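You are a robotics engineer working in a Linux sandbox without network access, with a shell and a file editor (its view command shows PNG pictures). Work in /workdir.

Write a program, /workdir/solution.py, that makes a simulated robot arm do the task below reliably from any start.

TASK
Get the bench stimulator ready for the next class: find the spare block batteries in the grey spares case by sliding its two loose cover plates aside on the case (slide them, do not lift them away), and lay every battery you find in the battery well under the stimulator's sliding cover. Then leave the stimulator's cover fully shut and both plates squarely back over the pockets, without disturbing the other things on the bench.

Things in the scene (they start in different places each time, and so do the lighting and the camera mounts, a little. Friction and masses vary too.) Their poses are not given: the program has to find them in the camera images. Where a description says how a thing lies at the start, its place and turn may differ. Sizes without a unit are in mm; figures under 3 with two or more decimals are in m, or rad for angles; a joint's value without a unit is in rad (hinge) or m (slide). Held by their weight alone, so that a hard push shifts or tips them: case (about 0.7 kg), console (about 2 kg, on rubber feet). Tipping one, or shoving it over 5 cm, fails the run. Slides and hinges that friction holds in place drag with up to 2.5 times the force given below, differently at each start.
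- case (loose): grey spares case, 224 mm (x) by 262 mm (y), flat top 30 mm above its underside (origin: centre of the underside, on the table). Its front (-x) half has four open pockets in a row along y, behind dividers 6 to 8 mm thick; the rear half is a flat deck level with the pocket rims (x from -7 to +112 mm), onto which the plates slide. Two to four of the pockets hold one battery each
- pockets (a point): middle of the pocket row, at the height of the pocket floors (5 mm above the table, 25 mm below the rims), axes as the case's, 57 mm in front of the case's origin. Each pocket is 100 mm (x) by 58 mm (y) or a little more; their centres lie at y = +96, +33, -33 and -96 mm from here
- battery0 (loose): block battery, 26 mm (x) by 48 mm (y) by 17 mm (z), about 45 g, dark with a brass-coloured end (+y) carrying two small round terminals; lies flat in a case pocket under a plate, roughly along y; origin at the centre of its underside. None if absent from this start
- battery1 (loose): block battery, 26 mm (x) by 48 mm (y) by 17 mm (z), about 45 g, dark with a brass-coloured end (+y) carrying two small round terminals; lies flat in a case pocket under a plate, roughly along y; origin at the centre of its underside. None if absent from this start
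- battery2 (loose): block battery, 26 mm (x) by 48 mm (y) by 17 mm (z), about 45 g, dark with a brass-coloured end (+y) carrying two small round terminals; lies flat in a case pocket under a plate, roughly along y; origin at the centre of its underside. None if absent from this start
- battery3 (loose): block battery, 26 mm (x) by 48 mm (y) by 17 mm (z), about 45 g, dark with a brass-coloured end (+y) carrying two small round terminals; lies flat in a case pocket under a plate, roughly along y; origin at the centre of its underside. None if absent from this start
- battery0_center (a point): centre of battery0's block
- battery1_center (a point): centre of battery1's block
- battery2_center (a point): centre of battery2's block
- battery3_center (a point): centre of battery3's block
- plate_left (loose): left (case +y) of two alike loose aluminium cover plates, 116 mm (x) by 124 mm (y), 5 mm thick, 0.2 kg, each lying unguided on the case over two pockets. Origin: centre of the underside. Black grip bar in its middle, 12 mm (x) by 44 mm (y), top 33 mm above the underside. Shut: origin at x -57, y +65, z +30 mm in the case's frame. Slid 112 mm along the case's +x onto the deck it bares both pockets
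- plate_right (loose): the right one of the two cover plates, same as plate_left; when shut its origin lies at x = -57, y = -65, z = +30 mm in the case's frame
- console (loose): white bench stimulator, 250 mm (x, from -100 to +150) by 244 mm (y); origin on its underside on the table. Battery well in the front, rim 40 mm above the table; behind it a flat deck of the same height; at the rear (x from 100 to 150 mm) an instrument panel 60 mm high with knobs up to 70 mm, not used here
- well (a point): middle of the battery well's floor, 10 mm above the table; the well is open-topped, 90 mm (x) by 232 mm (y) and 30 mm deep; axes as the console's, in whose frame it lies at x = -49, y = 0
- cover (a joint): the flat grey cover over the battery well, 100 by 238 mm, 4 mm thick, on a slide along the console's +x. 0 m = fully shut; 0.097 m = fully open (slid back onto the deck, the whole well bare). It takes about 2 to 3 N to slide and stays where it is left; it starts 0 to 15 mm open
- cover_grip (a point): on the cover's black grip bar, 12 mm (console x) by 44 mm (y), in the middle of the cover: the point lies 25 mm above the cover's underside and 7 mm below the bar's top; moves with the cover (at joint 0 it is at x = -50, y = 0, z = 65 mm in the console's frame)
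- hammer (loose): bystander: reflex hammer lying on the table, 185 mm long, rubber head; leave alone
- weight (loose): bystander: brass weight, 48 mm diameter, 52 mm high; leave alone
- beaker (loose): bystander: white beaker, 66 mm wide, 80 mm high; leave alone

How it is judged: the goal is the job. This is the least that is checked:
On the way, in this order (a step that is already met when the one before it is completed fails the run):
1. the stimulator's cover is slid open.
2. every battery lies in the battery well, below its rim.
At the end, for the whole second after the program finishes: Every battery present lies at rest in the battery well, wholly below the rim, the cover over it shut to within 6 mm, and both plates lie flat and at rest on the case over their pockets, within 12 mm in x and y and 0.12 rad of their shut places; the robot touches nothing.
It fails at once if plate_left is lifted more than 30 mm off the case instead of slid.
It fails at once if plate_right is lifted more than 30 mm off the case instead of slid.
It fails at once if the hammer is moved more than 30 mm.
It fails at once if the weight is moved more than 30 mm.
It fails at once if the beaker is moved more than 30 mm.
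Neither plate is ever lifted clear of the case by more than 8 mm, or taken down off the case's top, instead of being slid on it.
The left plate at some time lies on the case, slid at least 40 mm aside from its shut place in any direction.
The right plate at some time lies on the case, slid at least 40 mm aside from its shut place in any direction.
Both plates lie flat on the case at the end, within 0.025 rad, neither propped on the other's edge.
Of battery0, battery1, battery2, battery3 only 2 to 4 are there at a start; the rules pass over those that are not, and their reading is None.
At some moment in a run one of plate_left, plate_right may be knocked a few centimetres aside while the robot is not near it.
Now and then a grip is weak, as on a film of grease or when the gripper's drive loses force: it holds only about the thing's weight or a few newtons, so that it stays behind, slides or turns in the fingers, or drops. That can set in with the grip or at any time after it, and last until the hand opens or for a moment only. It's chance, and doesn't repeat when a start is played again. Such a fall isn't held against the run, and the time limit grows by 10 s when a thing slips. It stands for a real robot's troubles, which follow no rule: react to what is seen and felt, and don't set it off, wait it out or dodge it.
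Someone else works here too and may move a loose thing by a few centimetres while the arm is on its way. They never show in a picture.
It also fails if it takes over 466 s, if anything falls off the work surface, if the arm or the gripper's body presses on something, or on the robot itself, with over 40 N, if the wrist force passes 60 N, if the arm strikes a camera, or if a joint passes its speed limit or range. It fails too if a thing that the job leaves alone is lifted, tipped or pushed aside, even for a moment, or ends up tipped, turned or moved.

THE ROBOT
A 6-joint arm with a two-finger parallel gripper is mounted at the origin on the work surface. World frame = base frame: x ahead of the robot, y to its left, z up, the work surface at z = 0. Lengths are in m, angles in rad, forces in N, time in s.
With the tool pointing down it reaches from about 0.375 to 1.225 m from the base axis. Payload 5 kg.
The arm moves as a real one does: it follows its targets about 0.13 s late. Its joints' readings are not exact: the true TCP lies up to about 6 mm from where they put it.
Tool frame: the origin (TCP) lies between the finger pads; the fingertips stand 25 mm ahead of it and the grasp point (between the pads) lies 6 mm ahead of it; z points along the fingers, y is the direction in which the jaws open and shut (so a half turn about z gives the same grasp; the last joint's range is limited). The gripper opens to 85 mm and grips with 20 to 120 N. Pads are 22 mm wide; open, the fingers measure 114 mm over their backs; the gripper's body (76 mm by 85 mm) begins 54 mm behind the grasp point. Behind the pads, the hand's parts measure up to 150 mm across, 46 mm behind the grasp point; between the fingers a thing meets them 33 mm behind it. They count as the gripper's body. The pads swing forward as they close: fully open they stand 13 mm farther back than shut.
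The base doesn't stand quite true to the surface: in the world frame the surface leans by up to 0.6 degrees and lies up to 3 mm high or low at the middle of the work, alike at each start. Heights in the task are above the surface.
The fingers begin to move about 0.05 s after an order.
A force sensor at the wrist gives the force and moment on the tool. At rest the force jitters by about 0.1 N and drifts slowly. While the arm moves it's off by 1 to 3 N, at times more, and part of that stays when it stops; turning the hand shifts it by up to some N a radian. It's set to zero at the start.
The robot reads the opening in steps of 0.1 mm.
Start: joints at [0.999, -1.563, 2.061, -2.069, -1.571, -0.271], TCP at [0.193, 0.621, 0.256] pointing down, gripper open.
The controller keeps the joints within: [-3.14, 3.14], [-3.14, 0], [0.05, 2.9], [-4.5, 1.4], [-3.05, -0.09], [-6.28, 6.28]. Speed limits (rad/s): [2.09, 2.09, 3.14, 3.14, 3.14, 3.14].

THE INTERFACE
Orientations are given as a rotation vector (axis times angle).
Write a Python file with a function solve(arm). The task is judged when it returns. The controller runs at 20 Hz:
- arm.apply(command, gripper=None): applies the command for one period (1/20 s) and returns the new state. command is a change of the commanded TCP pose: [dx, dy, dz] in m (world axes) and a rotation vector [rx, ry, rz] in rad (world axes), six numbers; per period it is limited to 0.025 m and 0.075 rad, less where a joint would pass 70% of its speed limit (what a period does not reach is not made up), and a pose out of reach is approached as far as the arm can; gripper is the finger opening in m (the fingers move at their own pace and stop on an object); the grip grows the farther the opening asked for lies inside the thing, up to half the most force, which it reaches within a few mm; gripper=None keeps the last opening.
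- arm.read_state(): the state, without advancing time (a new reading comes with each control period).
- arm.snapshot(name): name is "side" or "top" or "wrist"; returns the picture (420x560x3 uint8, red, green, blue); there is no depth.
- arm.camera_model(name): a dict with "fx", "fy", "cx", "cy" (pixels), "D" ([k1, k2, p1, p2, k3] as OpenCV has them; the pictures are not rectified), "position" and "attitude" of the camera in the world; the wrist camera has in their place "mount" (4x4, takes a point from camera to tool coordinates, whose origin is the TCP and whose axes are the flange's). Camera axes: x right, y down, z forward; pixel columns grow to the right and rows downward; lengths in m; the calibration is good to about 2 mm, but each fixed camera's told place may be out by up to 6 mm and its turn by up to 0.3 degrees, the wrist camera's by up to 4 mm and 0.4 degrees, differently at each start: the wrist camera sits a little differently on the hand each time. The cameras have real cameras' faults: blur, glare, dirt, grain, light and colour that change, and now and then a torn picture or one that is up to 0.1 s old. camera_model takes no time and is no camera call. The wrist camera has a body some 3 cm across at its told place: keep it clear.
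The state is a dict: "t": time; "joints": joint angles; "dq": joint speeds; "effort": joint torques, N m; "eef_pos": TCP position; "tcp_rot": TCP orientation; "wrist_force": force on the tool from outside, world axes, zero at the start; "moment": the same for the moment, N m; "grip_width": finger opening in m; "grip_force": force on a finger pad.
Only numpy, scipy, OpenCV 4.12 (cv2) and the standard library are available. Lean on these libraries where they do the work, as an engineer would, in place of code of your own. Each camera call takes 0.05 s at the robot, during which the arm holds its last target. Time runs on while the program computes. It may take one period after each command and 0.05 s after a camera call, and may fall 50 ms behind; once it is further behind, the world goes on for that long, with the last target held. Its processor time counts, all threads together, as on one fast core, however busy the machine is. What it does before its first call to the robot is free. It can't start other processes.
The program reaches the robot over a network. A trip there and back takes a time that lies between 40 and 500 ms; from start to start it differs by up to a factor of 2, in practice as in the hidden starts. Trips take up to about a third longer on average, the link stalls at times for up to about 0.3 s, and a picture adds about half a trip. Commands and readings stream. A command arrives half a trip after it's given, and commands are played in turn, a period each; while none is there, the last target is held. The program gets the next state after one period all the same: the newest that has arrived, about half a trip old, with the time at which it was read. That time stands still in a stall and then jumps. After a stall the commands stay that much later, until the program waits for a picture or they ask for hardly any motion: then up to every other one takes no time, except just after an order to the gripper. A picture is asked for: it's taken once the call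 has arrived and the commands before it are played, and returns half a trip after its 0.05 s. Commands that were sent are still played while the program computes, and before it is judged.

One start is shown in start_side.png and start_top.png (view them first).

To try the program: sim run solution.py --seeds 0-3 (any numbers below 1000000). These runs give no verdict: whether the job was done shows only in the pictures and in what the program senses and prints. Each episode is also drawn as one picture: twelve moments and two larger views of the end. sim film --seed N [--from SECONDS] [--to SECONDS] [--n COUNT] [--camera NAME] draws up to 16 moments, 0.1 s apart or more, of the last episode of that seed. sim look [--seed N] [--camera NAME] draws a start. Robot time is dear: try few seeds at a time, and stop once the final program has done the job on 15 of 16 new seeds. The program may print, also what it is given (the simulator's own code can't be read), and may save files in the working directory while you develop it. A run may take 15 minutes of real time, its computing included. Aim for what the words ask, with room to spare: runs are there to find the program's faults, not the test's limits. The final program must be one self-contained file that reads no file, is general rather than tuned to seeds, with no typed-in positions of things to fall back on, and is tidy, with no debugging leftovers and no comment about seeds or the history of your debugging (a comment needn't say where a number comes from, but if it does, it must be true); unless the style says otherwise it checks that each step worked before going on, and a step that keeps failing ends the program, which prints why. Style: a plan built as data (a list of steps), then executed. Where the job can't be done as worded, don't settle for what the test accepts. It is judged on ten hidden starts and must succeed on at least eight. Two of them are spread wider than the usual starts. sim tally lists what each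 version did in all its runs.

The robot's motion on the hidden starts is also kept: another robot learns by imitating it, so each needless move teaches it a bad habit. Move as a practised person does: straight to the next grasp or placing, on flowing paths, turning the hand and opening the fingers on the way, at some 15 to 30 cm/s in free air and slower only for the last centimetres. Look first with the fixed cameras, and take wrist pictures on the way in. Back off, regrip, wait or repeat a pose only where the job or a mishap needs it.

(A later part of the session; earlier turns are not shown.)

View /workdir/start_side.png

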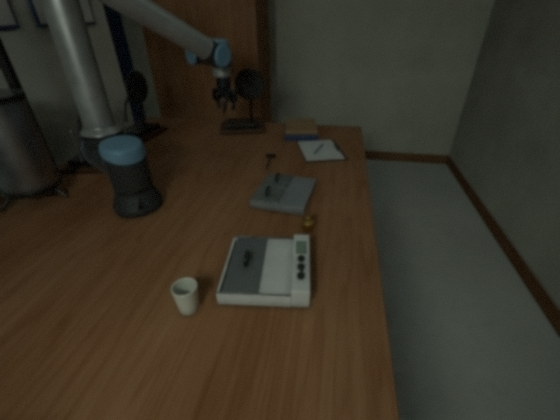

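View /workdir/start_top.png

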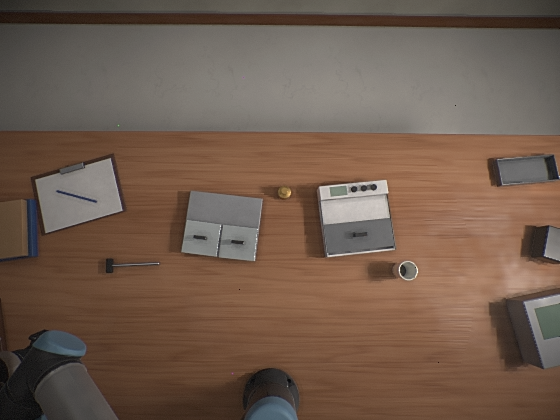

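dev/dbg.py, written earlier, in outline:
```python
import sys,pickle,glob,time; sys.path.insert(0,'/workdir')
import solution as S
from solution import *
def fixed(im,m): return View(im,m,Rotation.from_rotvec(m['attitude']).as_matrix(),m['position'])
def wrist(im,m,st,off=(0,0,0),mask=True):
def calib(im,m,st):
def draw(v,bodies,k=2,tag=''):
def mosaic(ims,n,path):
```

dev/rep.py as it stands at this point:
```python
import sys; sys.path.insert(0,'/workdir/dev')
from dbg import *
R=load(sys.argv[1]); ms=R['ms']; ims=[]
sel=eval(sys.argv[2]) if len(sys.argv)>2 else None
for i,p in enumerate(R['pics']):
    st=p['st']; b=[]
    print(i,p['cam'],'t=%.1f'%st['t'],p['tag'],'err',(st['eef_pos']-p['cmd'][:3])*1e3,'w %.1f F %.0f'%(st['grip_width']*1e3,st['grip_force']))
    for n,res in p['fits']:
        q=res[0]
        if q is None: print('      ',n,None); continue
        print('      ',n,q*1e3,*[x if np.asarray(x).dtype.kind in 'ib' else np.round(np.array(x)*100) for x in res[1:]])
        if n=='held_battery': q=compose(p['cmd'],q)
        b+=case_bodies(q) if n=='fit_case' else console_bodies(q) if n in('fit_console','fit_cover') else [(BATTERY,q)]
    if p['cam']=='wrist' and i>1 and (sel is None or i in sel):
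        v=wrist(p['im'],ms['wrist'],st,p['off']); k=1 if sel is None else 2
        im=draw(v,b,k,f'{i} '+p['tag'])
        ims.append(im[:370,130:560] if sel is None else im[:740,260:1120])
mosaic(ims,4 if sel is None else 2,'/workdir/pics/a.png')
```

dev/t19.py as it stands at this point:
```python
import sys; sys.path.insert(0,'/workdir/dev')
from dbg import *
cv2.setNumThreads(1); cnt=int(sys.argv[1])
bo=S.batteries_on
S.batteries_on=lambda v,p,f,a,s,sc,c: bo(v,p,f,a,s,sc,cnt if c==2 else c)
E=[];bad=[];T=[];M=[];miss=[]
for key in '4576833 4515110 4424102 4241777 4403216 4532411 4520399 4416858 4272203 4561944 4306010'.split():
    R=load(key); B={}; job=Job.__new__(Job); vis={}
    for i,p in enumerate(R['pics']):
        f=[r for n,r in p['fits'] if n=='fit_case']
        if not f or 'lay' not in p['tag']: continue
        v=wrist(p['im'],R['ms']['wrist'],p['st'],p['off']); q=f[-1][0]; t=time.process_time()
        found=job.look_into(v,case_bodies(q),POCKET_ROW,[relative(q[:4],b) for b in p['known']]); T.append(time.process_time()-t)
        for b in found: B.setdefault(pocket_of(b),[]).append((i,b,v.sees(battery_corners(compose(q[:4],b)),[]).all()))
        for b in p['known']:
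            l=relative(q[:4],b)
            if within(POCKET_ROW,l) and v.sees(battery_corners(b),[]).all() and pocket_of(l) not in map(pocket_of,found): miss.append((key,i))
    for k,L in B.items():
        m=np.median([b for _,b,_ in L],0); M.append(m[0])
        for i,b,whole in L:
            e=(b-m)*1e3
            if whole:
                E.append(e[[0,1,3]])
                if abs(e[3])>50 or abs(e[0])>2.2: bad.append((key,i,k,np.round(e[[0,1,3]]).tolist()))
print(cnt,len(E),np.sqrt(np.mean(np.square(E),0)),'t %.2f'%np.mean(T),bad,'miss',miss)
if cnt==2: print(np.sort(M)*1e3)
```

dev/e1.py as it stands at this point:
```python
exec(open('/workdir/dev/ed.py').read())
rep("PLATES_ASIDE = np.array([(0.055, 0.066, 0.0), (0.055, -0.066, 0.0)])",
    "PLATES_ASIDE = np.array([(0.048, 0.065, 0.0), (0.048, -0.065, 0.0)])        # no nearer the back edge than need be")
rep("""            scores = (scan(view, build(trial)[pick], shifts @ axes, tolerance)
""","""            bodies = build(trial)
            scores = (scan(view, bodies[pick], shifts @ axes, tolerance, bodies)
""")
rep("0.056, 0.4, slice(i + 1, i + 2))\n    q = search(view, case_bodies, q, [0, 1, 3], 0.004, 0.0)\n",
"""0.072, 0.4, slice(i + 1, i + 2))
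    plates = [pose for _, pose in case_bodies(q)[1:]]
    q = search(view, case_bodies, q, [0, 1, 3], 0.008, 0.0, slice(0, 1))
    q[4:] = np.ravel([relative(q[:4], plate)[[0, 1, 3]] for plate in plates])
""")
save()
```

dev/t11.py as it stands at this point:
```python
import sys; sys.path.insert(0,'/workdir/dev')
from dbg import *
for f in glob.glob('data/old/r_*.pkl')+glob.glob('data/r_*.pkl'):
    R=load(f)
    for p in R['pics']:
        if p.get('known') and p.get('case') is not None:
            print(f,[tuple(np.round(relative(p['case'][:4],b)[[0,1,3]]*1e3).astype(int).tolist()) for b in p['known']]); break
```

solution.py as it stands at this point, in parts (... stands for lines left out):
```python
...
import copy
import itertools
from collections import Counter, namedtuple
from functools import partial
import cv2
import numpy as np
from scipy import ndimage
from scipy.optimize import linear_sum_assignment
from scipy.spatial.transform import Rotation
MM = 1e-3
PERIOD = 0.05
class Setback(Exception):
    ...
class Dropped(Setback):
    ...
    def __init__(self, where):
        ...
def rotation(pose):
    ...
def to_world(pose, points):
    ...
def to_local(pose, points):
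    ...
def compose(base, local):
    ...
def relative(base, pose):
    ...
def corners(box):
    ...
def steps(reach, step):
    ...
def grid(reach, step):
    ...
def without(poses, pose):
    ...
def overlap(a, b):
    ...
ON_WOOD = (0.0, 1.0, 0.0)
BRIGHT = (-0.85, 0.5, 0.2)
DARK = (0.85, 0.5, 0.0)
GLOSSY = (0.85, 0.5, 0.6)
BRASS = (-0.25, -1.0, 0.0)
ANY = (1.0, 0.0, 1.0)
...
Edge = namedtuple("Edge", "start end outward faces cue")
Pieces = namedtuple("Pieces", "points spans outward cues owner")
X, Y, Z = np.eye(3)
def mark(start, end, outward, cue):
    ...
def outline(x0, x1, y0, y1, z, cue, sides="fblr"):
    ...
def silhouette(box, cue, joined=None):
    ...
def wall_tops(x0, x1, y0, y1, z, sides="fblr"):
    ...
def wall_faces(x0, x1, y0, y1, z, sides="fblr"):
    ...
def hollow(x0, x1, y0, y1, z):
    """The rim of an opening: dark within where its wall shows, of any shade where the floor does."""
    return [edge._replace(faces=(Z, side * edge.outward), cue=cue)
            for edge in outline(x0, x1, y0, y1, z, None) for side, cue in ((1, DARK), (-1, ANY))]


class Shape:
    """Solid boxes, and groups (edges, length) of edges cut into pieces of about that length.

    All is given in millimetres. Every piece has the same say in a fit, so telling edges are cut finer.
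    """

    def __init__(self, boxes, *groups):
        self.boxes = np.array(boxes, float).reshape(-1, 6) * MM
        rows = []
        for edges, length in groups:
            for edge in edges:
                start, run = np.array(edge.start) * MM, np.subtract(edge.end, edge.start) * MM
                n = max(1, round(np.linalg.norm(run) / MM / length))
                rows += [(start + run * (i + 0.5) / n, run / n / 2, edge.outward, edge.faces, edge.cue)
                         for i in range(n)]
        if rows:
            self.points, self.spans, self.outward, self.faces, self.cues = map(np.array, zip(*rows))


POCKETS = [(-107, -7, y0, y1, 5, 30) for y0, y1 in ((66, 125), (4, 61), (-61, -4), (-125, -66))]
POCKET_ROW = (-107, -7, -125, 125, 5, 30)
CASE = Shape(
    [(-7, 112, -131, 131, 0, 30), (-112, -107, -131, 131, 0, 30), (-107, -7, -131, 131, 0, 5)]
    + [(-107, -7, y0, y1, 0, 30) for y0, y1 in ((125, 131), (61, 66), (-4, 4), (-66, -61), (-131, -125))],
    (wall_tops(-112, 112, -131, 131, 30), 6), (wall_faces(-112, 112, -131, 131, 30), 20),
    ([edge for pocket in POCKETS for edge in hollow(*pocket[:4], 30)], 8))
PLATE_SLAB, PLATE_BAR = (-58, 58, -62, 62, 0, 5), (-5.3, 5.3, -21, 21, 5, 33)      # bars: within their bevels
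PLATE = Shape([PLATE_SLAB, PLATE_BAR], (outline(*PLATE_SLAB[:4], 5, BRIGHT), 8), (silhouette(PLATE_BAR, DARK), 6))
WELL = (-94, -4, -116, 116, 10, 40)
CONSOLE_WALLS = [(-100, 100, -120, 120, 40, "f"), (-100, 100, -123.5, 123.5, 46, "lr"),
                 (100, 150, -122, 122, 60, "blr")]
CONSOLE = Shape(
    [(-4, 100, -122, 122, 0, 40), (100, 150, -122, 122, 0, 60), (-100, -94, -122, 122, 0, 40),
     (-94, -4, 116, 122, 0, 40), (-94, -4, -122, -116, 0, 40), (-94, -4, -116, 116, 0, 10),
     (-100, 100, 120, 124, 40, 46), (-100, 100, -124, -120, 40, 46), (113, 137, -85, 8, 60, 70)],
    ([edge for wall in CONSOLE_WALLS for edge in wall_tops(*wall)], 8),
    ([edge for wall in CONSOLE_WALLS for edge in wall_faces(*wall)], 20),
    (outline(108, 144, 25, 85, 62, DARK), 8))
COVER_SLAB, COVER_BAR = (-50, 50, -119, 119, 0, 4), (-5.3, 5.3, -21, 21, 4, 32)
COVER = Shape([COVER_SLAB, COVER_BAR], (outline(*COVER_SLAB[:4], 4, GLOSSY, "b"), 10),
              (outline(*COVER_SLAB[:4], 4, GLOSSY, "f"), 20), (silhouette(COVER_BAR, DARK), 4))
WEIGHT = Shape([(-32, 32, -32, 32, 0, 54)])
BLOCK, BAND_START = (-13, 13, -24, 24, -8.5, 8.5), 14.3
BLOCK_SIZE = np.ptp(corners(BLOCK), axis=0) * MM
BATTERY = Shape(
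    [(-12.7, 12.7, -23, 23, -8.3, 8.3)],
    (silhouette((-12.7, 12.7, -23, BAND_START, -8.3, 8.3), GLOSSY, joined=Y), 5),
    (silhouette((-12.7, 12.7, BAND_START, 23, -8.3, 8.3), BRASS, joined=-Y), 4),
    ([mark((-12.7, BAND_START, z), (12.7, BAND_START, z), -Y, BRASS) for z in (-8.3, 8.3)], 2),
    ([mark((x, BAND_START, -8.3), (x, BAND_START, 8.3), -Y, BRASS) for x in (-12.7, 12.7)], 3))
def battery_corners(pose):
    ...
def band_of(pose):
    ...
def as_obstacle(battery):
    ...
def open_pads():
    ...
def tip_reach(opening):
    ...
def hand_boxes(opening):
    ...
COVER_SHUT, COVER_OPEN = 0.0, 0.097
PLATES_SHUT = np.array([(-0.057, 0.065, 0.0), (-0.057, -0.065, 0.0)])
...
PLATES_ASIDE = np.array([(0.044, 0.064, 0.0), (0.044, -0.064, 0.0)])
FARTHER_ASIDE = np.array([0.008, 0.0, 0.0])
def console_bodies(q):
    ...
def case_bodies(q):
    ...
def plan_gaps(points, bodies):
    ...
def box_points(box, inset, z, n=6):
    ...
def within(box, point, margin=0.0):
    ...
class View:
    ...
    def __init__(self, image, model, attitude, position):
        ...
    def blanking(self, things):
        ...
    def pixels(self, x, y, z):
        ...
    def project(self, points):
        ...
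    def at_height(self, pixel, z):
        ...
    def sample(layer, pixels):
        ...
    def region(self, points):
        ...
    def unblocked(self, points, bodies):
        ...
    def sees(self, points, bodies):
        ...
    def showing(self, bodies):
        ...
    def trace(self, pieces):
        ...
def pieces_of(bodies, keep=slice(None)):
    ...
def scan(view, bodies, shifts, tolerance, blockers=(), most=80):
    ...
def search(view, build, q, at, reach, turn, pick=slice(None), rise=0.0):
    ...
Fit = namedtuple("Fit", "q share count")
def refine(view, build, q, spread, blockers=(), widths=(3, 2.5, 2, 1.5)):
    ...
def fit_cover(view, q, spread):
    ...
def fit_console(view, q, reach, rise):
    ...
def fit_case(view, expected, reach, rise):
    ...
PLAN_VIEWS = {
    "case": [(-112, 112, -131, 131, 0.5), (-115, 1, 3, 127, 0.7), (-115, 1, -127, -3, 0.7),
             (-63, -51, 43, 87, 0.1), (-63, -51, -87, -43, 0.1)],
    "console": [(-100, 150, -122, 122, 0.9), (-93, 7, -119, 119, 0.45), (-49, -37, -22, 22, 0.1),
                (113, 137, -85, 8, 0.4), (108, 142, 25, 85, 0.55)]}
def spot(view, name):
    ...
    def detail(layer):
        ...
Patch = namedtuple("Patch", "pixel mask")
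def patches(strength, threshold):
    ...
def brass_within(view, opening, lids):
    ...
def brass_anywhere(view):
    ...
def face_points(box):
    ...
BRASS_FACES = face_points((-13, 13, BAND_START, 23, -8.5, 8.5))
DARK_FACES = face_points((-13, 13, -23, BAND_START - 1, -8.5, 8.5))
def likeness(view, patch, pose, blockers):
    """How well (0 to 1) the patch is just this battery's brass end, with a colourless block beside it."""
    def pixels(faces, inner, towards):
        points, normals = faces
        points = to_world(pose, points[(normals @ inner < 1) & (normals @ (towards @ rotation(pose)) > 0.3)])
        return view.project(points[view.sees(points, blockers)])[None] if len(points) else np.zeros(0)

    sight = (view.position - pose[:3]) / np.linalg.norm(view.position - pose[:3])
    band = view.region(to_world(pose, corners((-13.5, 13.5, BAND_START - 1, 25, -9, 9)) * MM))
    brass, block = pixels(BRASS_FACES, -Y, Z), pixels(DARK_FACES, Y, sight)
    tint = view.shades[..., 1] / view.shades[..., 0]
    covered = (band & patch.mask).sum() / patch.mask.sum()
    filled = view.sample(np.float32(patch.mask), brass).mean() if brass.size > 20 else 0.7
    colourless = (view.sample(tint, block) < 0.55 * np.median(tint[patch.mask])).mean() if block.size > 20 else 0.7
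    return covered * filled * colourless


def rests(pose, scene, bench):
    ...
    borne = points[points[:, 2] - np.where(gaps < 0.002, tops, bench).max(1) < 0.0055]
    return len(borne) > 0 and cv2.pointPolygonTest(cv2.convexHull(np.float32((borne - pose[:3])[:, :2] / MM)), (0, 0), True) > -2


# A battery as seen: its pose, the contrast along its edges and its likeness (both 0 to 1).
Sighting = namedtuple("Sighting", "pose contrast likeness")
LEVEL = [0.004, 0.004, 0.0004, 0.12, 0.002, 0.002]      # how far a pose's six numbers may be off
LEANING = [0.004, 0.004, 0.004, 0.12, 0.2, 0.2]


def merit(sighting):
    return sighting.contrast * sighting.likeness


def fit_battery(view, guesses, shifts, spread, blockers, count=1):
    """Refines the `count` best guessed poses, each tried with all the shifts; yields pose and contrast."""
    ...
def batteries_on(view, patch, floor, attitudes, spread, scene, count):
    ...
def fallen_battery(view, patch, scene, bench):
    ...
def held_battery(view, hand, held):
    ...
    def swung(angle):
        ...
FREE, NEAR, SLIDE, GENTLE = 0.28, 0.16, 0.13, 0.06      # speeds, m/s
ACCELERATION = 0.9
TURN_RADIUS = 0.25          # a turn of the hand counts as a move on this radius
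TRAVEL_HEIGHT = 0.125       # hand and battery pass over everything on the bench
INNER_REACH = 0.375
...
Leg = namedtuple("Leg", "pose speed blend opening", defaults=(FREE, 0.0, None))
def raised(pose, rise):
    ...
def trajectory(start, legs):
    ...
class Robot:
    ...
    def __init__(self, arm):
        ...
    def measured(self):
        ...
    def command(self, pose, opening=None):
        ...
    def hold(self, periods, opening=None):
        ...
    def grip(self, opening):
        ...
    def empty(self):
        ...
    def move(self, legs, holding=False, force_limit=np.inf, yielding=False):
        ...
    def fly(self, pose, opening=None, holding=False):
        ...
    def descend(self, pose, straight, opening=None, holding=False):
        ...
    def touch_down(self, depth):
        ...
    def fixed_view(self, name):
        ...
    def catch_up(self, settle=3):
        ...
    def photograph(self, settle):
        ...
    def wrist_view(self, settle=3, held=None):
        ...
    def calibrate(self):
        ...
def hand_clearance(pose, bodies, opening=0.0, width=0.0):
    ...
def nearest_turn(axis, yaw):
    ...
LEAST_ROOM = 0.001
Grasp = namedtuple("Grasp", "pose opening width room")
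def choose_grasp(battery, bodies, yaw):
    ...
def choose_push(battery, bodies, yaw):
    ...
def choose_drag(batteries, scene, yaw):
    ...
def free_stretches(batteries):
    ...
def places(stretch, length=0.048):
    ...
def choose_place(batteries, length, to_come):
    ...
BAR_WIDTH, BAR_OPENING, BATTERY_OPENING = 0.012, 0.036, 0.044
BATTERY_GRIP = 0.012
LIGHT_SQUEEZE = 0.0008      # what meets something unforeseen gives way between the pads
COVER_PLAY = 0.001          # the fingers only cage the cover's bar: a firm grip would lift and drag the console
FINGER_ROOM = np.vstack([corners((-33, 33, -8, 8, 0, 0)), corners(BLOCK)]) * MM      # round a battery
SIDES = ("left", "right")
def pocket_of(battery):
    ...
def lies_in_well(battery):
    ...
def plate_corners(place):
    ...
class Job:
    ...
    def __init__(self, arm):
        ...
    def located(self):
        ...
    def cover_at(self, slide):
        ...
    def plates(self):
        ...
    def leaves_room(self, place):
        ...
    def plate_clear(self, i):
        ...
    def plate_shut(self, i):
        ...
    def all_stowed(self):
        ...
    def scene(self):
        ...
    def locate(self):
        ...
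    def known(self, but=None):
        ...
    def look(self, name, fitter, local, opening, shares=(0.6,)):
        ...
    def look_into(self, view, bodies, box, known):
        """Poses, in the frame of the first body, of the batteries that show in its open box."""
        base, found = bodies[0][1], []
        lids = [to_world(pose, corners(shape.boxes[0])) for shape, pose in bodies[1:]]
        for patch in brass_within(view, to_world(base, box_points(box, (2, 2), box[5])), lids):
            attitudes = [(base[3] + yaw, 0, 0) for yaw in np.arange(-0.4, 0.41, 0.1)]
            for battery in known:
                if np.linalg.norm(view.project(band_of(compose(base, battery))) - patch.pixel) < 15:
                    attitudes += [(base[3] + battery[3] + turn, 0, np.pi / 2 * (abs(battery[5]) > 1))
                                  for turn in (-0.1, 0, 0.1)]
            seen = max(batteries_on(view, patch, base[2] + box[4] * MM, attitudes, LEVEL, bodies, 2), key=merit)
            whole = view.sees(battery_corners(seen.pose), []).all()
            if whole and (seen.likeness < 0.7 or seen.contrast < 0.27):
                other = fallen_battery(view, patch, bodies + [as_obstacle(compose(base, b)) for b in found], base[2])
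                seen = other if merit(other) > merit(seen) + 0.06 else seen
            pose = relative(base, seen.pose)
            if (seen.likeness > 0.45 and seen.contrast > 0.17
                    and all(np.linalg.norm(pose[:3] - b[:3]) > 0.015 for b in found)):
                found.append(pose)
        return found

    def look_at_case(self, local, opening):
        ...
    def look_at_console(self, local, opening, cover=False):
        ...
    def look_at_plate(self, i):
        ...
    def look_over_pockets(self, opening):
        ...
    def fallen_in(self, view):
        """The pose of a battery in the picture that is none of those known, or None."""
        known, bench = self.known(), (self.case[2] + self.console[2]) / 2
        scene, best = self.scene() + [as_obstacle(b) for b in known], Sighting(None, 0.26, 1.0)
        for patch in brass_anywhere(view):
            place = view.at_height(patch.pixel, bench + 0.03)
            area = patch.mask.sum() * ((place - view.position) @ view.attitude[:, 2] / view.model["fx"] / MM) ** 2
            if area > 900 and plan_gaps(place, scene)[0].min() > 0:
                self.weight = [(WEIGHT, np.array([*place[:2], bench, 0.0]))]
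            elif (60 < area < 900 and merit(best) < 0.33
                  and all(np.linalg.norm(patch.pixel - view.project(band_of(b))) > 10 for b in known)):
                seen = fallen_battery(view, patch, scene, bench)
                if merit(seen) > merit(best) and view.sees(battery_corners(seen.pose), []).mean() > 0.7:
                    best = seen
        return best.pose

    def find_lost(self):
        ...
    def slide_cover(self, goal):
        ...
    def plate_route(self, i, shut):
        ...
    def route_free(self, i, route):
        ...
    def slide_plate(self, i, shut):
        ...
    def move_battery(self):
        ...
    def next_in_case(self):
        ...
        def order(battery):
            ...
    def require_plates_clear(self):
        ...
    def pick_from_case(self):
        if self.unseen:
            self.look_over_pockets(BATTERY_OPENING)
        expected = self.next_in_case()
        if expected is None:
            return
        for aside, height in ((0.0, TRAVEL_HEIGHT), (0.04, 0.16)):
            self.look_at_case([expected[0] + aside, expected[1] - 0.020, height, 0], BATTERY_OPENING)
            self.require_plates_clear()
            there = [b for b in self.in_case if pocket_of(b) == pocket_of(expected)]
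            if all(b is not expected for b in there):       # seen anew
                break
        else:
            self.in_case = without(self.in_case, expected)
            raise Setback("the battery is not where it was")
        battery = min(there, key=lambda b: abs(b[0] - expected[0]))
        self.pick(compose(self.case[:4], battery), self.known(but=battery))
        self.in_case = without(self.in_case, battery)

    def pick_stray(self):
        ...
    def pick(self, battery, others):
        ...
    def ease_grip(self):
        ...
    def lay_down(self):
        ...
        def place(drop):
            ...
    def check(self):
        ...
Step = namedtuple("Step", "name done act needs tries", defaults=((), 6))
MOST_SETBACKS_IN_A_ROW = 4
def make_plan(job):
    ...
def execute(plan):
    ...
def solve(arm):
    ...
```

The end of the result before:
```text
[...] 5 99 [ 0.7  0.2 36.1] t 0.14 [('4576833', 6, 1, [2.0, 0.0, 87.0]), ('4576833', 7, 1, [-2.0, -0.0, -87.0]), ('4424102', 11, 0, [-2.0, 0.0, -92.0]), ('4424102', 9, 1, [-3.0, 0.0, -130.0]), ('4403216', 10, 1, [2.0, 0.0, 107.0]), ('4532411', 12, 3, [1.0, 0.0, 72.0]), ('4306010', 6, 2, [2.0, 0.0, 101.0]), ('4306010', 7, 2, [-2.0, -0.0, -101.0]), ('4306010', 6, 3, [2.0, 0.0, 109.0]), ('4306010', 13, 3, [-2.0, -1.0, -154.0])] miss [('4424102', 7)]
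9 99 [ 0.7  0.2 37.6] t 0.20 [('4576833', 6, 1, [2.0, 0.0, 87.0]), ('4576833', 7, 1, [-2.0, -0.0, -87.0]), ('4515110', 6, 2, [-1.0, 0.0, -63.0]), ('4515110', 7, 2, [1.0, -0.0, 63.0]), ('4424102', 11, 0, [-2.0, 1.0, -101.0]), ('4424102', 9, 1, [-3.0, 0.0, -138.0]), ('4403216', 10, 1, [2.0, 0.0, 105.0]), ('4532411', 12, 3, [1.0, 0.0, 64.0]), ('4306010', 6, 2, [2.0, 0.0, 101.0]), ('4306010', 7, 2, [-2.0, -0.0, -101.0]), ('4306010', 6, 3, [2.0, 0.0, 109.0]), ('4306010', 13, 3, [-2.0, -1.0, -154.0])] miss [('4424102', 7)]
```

```bash
cd /workdir && cat > dev/t20.py <<'E'
import sys; sys.path.insert(0,'/workdir/dev')
from dbg import *
cv2.setNumThreads(1); k=int(sys.argv[1])
D=[]
for key in '4576833 4515110 4424102 4241777 4403216 4532411 4520399 4416858 4272203 4561944 4306010'.split():
    R=load(key); L=[]
    for i,p in enumerate(R['pics']):
        f=[r for n,r in p['fits'] if n=='fit_case']
        if f and 'lay' in p['tag']: L.append((i,wrist(p['im'],R['ms']['wrist'],p['st'],p['off']),f[-1][0],p['known']))
    D.append((key,L))
bo=S.batteries_on
V=[[(2,1,5,4,2,3),(5,3,5,4,2,3),(4,6,5,4,2,3)],[(2,1,8,4,1.5,3),(4,3,8,4,1.5,3),(2,1,12,4,1.5,3)],[(2,1,5,4,1,3),(3,3,5,4,1,3),(2,1,8,4,1,3)],[(2,1,8,8,1,4),(3,2,8,8,1.2,4),(2,1,5,8,1.2,4)]][k]
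for cnt,pw,a,b_,c,d in V:
  S.batteries_on=lambda v,p,f,at,s,sc,c_: [max(bo(v,p,f,at,s,sc,cnt),key=lambda x:x.contrast*x.likeness**pw)] if c_==2 else bo(v,p,f,at,s,sc,c_)
  S.BATTERY=Shape([(-12.7, 12.7, -23, 23, -8.3, 8.3)],
    (silhouette((-12.7, 12.7, -23, BAND_START, -8.3, 8.3), GLOSSY, Y), a),
    (silhouette((-12.7, 12.7, BAND_START, 23, -8.3, 8.3), BRASS, -Y), b_),
    ([mark((-12.7, BAND_START, z), (12.7, BAND_START, z), -Y, BRASS) for z in (-8.3, 8.3)], c),
    ([mark((x, BAND_START, -8.3), (x, BAND_START, 8.3), -Y, BRASS) for x in (-12.7, 12.7)], d))
  E=[];bad=[];miss=[]
  for key,P in D:
    B={}; job=Job.__new__(Job)
    for i,v,q,known in P:
        found=job.look_into(v,case_bodies(q),POCKET_ROW,[])
        for b in found:
            if v.sees(battery_corners(compose(q[:4],b)),[]).all(): B.setdefault(pocket_of(b),[]).append((i,b))
        for b in known:
            l=relative(q[:4],b)
            if within(POCKET_ROW,l) and v.sees(battery_corners(b),[]).all() and pocket_of(l) not in map(pocket_of,found): miss.append((key,i,pocket_of(l)))
    for kk,L in B.items():
        if len(L)<2: continue
        e=np.ptp([b for _,b in L],axis=0)*1e3; E.append(e[[0,1,3]])
        if e[3]>70: bad.append((key,kk,int(e[3])))
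  print((cnt,pw,a,b_,c,d),len(E),'mean',np.mean(E,0),'max',np.max(E,0),bad,'miss',miss)
E
for k in 0 1 2 3; do OMP_NUM_THREADS=1 python3 dev/t20.py $k > /tmp/o$k 2>&1 & done; wait; cat /tmp/o[0-3]; python3 dev/rep.py 4424102 "[6,7,9,11]" | sed -n 10,30p
```

View /workdir/pics/a.png

```text
(2, 1, 5, 4, 2, 3) 35 mean [ 0.7  0.3 38.2] max [  3.    0.9 159.6] [('4515110', 2, 70), ('4424102', 0, 104), ('4424102', 1, 139), ('4424102', 2, 140), ('4403216', 1, 129), ('4532411', 3, 99), ('4306010', 2, 159)] miss [('4424102', 7, 3)]
(5, 3, 5, 4, 2, 3) 36 mean [ 0.7  0.3 35.2] max [  3.    1.  147.5] [('4515110', 1, 84), ('4424102', 0, 147), ('4424102', 1, 139), ('4403216', 1, 72), ('4532411', 3, 105), ('4306010', 3, 111)] miss [('4424102', 7, 3)]
(4, 6, 5, 4, 2, 3) 35 mean [ 0.7  0.3 28.6] max [  3.    1.  147.5] [('4424102', 0, 147), ('4424102', 1, 139), ('4403216', 1, 72), ('4532411', 3, 105)] miss [('4424102', 7, 3)]
(2, 1, 8, 4, 1.5, 3) 36 mean [  0.8   0.8 108.4] max [   5.9   19.8 2901.3] [('4424102', 0, 85), ('4424102', 1, 119), ('4424102', 2, 117), ('4424102', 3, 2901), ('4532411', 3, 81)] miss []
(4, 3, 8, 4, 1.5, 3) 36 mean [  0.9   0.8 110. ] max [   6.1   19.8 2915.6] [('4424102', 0, 95), ('4424102', 1, 119), ('4424102', 3, 2915), ('4532411', 3, 86), ('4272203', 3, 112)] miss []
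(2, 1, 12, 4, 1.5, 3) 36 mean [ 0.7  0.8 98.7] max [   5.9   20.2 2897.1] [('4424102', 3, 2897), ('4532411', 3, 72)] miss []
(2, 1, 5, 4, 1, 3) 36 mean [ 0.6  0.8 95.6] max [   5.3   18.6 2743.3] [('4424102', 3, 2743), ('4532411', 3, 86), ('4532411', 2, 90)] miss []
(3, 3, 5, 4, 1, 3) 36 mean [ 0.6  0.8 93.1] max [   5.5   18.6 2754. ] [('4424102', 0, 76), ('4424102', 3, 2753)] miss []
(2, 1, 8, 4, 1, 3) 36 mean [ 0.7  0.8 97.4] max [   5.9   19.8 2898.9] [('4424102', 3, 2898), ('4532411', 3, 72)] miss []
(2, 1, 8, 8, 1, 4) 36 mean [ 0.6  0.8 95.5] max [   5.9   19.8 2896.6] [('4424102', 3, 2896)] miss []
(3, 2, 8, 8, 1.2, 4) 36 mean [ 0.6  0.8 97.1] max [   6.6   19.7 2945.8] [('4424102', 3, 2945)] miss []
(2, 1, 5, 8, 1.2, 4) 36 mean [  0.7   0.9 103.1] max [   6.9   21.  2948.7] [('4424102', 1, 119), ('4424102', 3, 2948), ('4532411', 2, 96)] miss []
       fit_case [ 475.3  244.3    7.9 -118.6   43.4   65.2    1.4  -56.   -66.     3.3] [88. 91. 90.] [127  47  79]
       battery_at [426.1 282.7  21.3  54.2  -0.   -0.1] 54.0 96.0
6 wrist t=22.0 lay the batteries in the well err [0. 0. 0.] w 44.1 F 0
       fit_case [ 475.2  245.4    8.7 -119.7   43.8   65.1   -2.4   42.4  -65.    -2. ] [89. 88. 95.] [206  72  83]
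       battery_at [ 433.5  346.    22.2 -320.8   -0.    -0. ] 51.0 92.0
       battery_at [426.2 283.8  22.1  44.   -0.   -0. ] 50.0 93.0
       battery_at [ 402.3  219.4   22.2 -237.9   -0.1    0. ] 47.0 80.0
       battery_at [412.6 156.7  22.1 -59.5   0.   -0.1] 50.0 93.0
7 wrist t=23.8 lay the batteries in the well err [-0. -0. -0.] w 44.1 F 0
       fit_case [ 475.6  245.8    8.5 -121.    43.2   64.9    2.9   42.2  -64.7   -2.4] [82. 90. 95.] [190  68  76]
       battery_at [426.6 284.   22.   55.6  -0.1  -0.1] 52.0 98.0
       battery_at [ 434.   346.1   22.  -318.1   -0.    -0. ] 41.0 70.0
       battery_at [405.6 220.2  22.  -98.4  -0.   -0. ] 45.0 97.0
       battery_at [414.1 157.   22.  -26.3   0.1  -0.1] 47.0 24.0
       fallen_battery [  408.9   178.8    37.5 -2994.2 -1570.8     0. ] 33.0 52.0
8 wrist t=29.2 lay the batteries in the well err [-0.  0. -0.] w 25.5 F 16
       fit_console [ 510.9 -207.2    4.7  -85.7   96.1] [93. 94.] [82 34]
       held_battery [  0.   0. -19.  -0.  -0.  -0.] False
9 wrist t=33.4 lay the batteries in the well err [-0. -0. -0.] w 44.1 F 0
       fit_case [ 475.6  246.8    8.6 -121.1   43.5   65.3   -1.2   42.1  -64.5   -4.7] [94. 93. 98.] [198  88  49]
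       battery_at [ 434.2  347.5   22.1 -334.6   -0.    -0. ] 47.0 86.0
```

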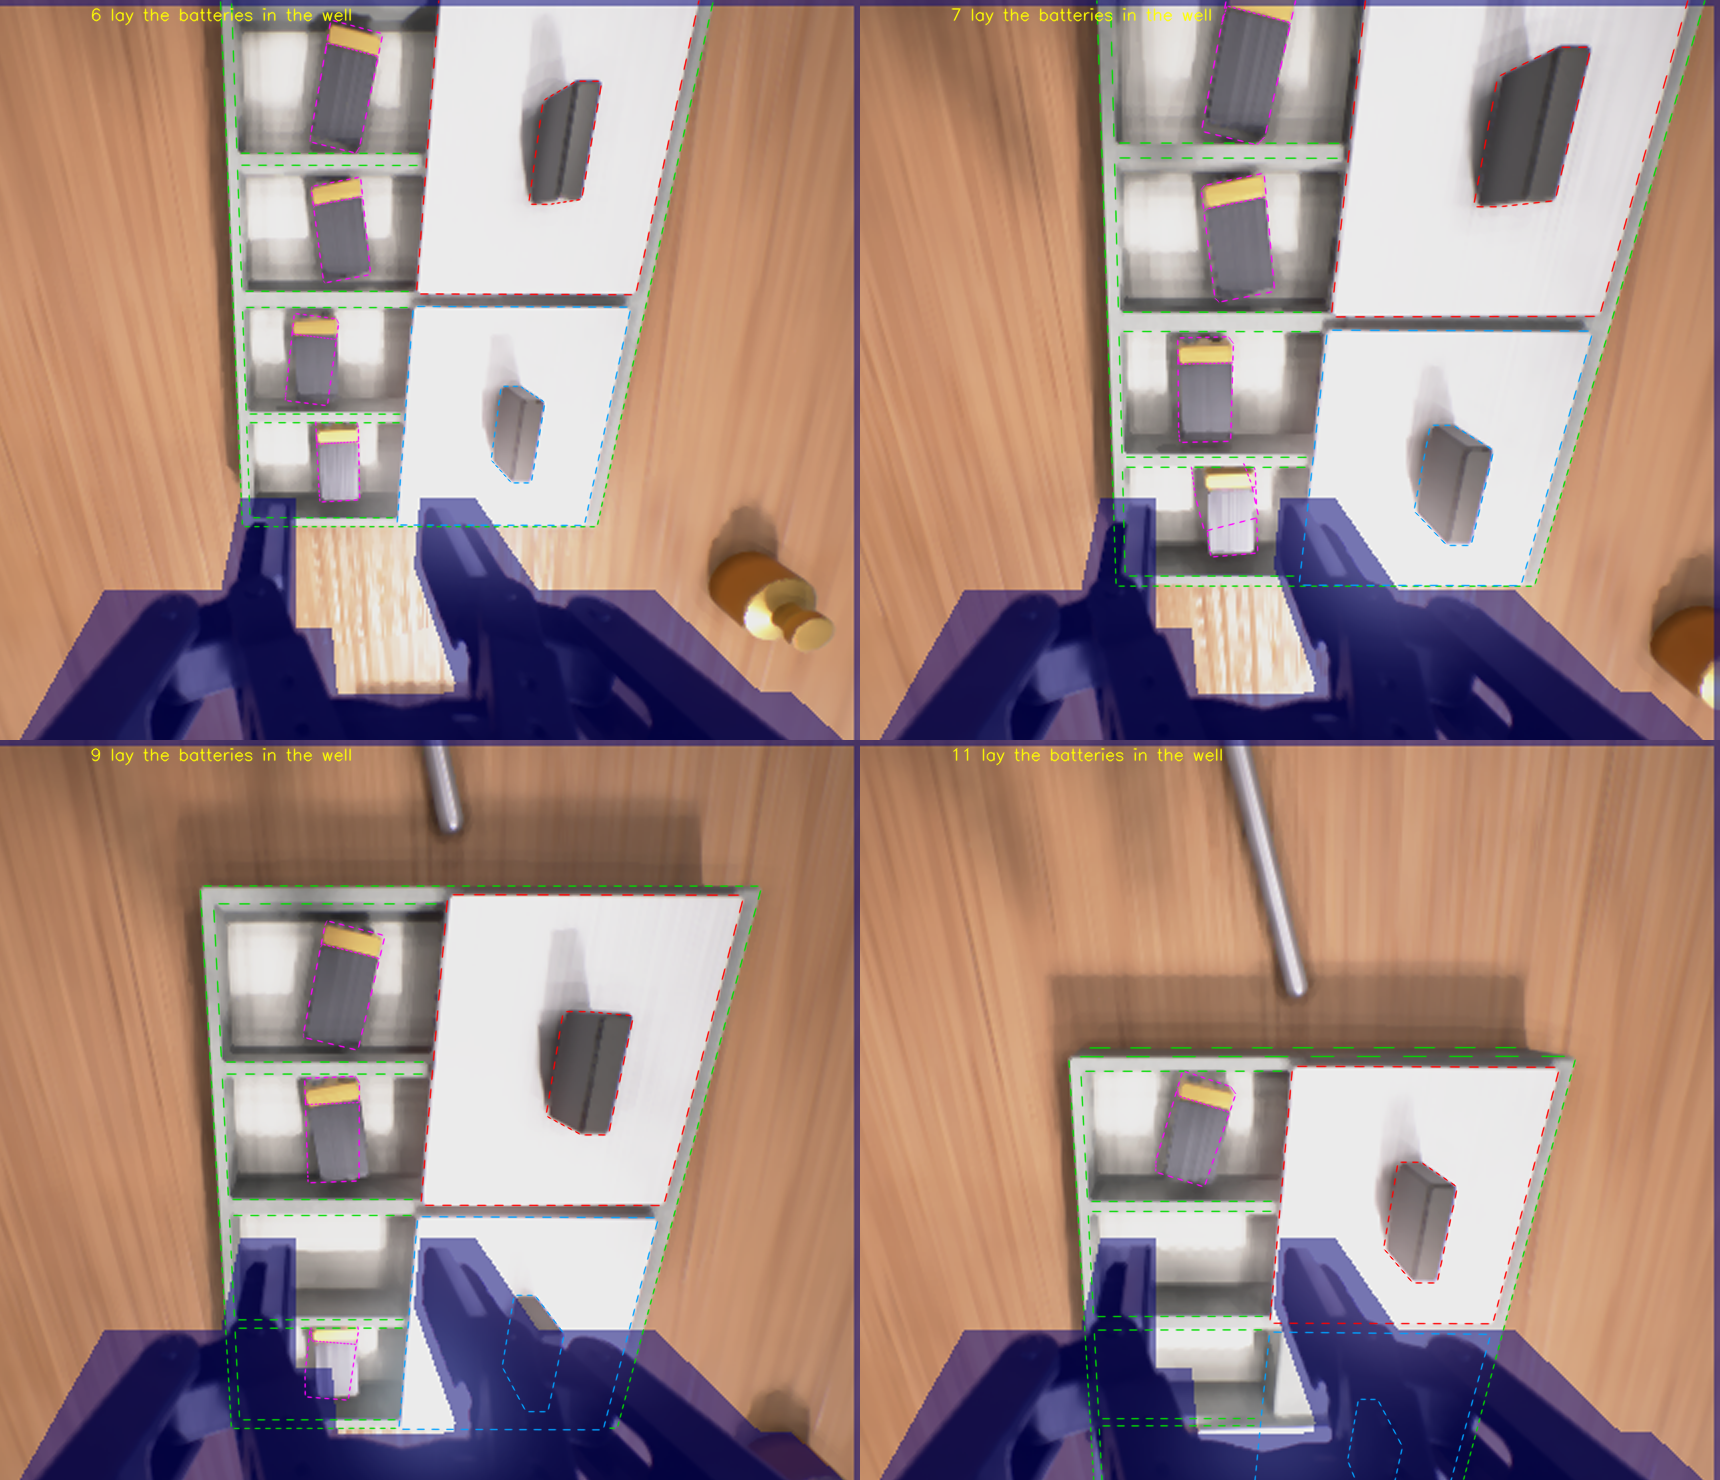

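```bash
cd /workdir && cat > dev/e11.py <<'E'
exec(open('/workdir/dev/ed.py').read())
rep("GLOSSY, joined=Y), 5)","GLOSSY, joined=Y), 7)")
rep("BRASS, joined=-Y), 4)","BRASS, joined=-Y), 6)")
rep("for z in (-8.3, 8.3)], 2)","for z in (-8.3, 8.3)], 1)")
rep("for x in (-12.7, 12.7)], 3)","for x in (-12.7, 12.7)], 2)")
rep("""    filled = view.sample(np.float32(patch.mask), brass)""","""    glare = view.image[..., 1] > 245
    filled = view.sample(np.float32(patch.mask | glare), brass)""")
rep("seen = other if merit(other) > merit(seen) + 0.06 else seen","seen = other if merit(other) > max(LEAST_MERIT, merit(seen) + 0.06) else seen")
rep("Sighting(None, 0.26, 1.0)","Sighting(None, LEAST_MERIT, 1.0)")
rep("""LEANING = [0.004, 0.004, 0.004, 0.12, 0.2, 0.2]
""","""LEANING = [0.004, 0.004, 0.004, 0.12, 0.2, 0.2]
LEAST_MERIT = 0.26                                      # for believing in a battery that has fallen
""")
rep("((0.0, TRAVEL_HEIGHT), (0.04, 0.16))","((0.0, TRAVEL_HEIGHT), (0.05, 0.15))")
save()
E
cp solution.py dev/prev.py; python3 dev/e11.py; cat dev/t10.py | head -40; cat > dev/t21.py <<'E'
import sys; sys.path.insert(0,'/workdir/dev')
from dbg import *
import prev
cv2.setNumThreads(1); k=int(sys.argv[1])
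files=sorted(glob.glob('data/r_*.pkl')+glob.glob('data/old/r_*.pkl'))[k::4]
E=[]
for f in files:
    R=load(f); B={}
    for i,p in enumerate(R['pics'][:32]):
        if p['cam']!='wrist' or p.get('case') is None or 'known' not in p: continue
        v=wrist(p['im'],R['ms']['wrist'],p['st'],p['off']); names=[n for n,_ in p['fits']]; res=[]
        for M in (prev,S):
            job=M.Job.__new__(M.Job); job.case=p['case']; job.console=p['console']; job.weight=[]
            job.in_case=[relative(p['case'][:4],b) for b in p['known']]; job.in_well=[]
            if 'fit_case' in names:
                q=[r for n,r in p['fits'] if n=='fit_case'][-1][0]
                r=job.look_into(v,M.case_bodies(q),POCKET_ROW,[relative(q[:4],b) for b in p['known']])
                if M is S and 'lay' in p['tag'] and 'old' not in f and not any(x in f for x in ('4508236','4564713','4392581','4270849','4305771','4539531')):
                    for b in r:
                        if v.sees(battery_corners(compose(q[:4],b)),[]).all(): B.setdefault(pocket_of(b),[]).append(b)
            elif 'fit_console' in names and p['st']['grip_force']<1 and p['console'][4]>.05:
                q=[r for n,r in p['fits'] if n=='fit_console'][-1][0].copy(); q[4]=p['console'][4]
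                r=job.look_into(v,M.console_bodies(q),WELL,[relative(q[:4],b) for b in p['known']])
            elif 'fallen_battery' in names or not names and 'lay' in p['tag'] and p['cmd'][2]>.1:
                r=job.fallen_in(v); r=[] if r is None else [r]
            else: r=[]
            res.append(sorted(r,key=lambda b:b[1]))
        a,b=res
        if len(a)!=len(b) or any(np.abs(x-y)[:3].max()>.0035 or np.abs(x-y)[3:].max()>.2 for x,y in zip(a,b)):
            print(f[5:],i,p['tag'][:12],names[:1]); print('   old',[np.round(x*1e3).astype(int).tolist() for x in a]); print('   new',[np.round(x*1e3).astype(int).tolist() for x in b])
    E+=[np.ptp(L,axis=0)[[0,1,3]]*1e3 for L in B.values() if len(L)>1]
print('spread',np.mean(E,0),np.max(E,0))
E
for k in 0 1 2 3; do OMP_NUM_THREADS=1 python3 dev/t21.py $k > /tmp/o$k 2>&1 & done; wait; cat /tmp/o[0-3]
```

```text
import sys; sys.path.insert(0,'/workdir/dev')
from dbg import *
rows=[]
for f in sorted(glob.glob('data/r_*')+glob.glob('data/old/r_*')):
  R=load(f)
  for i,p in enumerate(R['pics'][2:],2):
    for n,res in p['fits']:
      if n in('fit_case','fit_console') and not any(m=='held_battery' for m,_ in p['fits']):
        v=wrist(p['im'],R['ms']['wrist'],p['st'],p['off']); q=res[0]
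        b,box=(case_bodies(q),POCKET_ROW) if n=='fit_case' else (console_bodies(q),WELL)
        if box is WELL and q[4]<.09: continue
        base=b[0][1]; lids=[to_world(pose,corners(s.boxes[0])) for s,pose in b[1:]]
        for pa in brass_within(v,to_world(base,box_points(box,(2,2),box[5])),lids):
            s=max(batteries_on(v,pa,base[2]+box[4]*MM,[(base[3]+y,0,0) for y in np.arange(-.4,.41,.1)],LEVEL,b,2),key=merit)
            whole=v.sees(battery_corners(s.pose),[]).all(); rows.append((s.contrast,s.likeness,whole))
            if s.likeness<.75 or s.contrast<.3: print(f[-11:],i,pa.pixel.round(),pa.mask.sum(),'%.2f %.2f'%s[1:],whole)
r=np.array(rows); print(len(r),np.percentile(r[:,:2],[5,25,50],axis=0)*100)
numpy/_core/fromnumeric.py:3860: RuntimeWarning: Mean of empty slice.
  return _methods._mean(a, axis=axis, dtype=dtype,
numpy/_core/_methods.py:144: RuntimeWarning: invalid value encountered in scalar divide
  ret = ret.dtype.type(ret / rcount)
Traceback (most recent call last):
  File "/workdir/dev/t21.py", line 32, in <module>
    print('spread',np.mean(E,0),np.max(E,0))
                                ~~~~~~^^^^^
ValueError: zero-size array to reduction operation maximum which has no identity
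spread [ 0.5  0.3 16.7] [ 1.5  0.8 36.6]
old/r_4564713.pkl 8 lay the batt ['fallen_battery']
   old [[538, 105, 24, -3174, 0, 1571]]
   new [[543, 103, 24, 2807, 0, 1571]]
old/r_4564713.pkl 9 lay the batt ['fallen_battery']
   old [[538, 103, 24, -3145, 0, 1571]]
   new [[539, 100, 20, 3026, 0, 0]]
old/r_4564713.pkl 11 lay the batt ['fallen_battery']
   old [[538, 102, 24, -3168, 0, 1571]]
   new [[534, 109, 49, 3034, 0, 1571]]
old/r_4564713.pkl 12 lay the batt ['fallen_battery']
   old [[537, 102, 24, -3148, 0, 1571]]
   new [[536, 97, 20, 3042, 0, 0]]
old/r_4564713.pkl 13 lay the batt ['fallen_battery']
   old [[538, 102, 24, -3160, 0, 1571]]
   new [[539, 98, 20, 3047, 0, 0]]
old/r_4564713.pkl 15 lay the batt ['fallen_battery']
   old [[538, 102, 24, -3156, 0, 1571]]
   new [[535, 112, 49, 3022, 0, 1571]]
old/r_4564713.pkl 16 lay the batt ['fallen_battery']
   old [[538, 102, 24, -3157, 0, 1571]]
   new [[535, 113, 49, 3018, 0, 1571]]
old/r_4564713.pkl 17 lay the batt ['fallen_battery']
   old [[538, 102, 24, -3157, 0, 1571]]
   new [[535, 113, 49, 3017, 0, 1571]]
old/r_4564713.pkl 18 lay the batt ['fallen_battery']
   old [[538, 102, 24, -3156, 0, 1571]]
   new [[535, 112, 49, 3019, 0, 1571]]
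old/r_4564713.pkl 19 lay the batt ['fallen_battery']
   old [[538, 102, 24, -3157, 0, 1571]]
   new [[535, 112, 49, 3017, 0, 1571]]
old/r_4564713.pkl 20 lay the batt ['fallen_battery']
   old [[538, 102, 24, -3157, 0, 1571]]
   new [[535, 112, 49, 3014, 0, 1571]]
old/r_4564713.pkl 21 lay the batt ['fallen_battery']
   old [[538, 102, 24, -3156, 0, 1571]]
   new [[535, 113, 49, 3017, 0, 1571]]
old/r_4564713.pkl 22 lay the batt ['fallen_battery']
   old [[538, 102, 24, -3156, 0, 1571]]
   new [[535, 113, 49, 3017, 0, 1571]]
old/r_4564713.pkl 23 lay the batt ['fallen_battery']
   old [[538, 102, 24, -3157, 0, 1571]]
   new [[535, 113, 49, 3018, 0, 1571]]
spread [ 0.5  0.3 12. ] [ 1.   0.7 31.8]
r_4424102.pkl 7 lay the batt ['fit_case']
   old [[-66, -34, 13, 23, 0, 0], [-53, 32, 13, 177, 0, 0], [-53, 95, 13, -197, 0, 0]]
   new [[-51, -96, 13, 41, 0, 0], [-66, -34, 13, 18, 0, 0], [-52, 32, 13, 164, 0, 0], [-53, 95, 13, -195, 0, 0]]
r_4424102.pkl 9 lay the batt ['fit_case']
   old [[-56, 32, 13, 37, 0, 0], [-53, 95, 13, -214, 0, 0]]
   new [[-52, -96, 13, 40, 0, 0], [-54, 32, 13, 153, 0, 0], [-53, 95, 13, -214, 0, 0]]
r_4424102.pkl 16 slide the ri ['fit_case']
   old []
   new [[-51, -95, 14, 144, 0, 0]]
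spread [ 0.7  0.2 19.3] [ 1.5  0.5 56.4]
```

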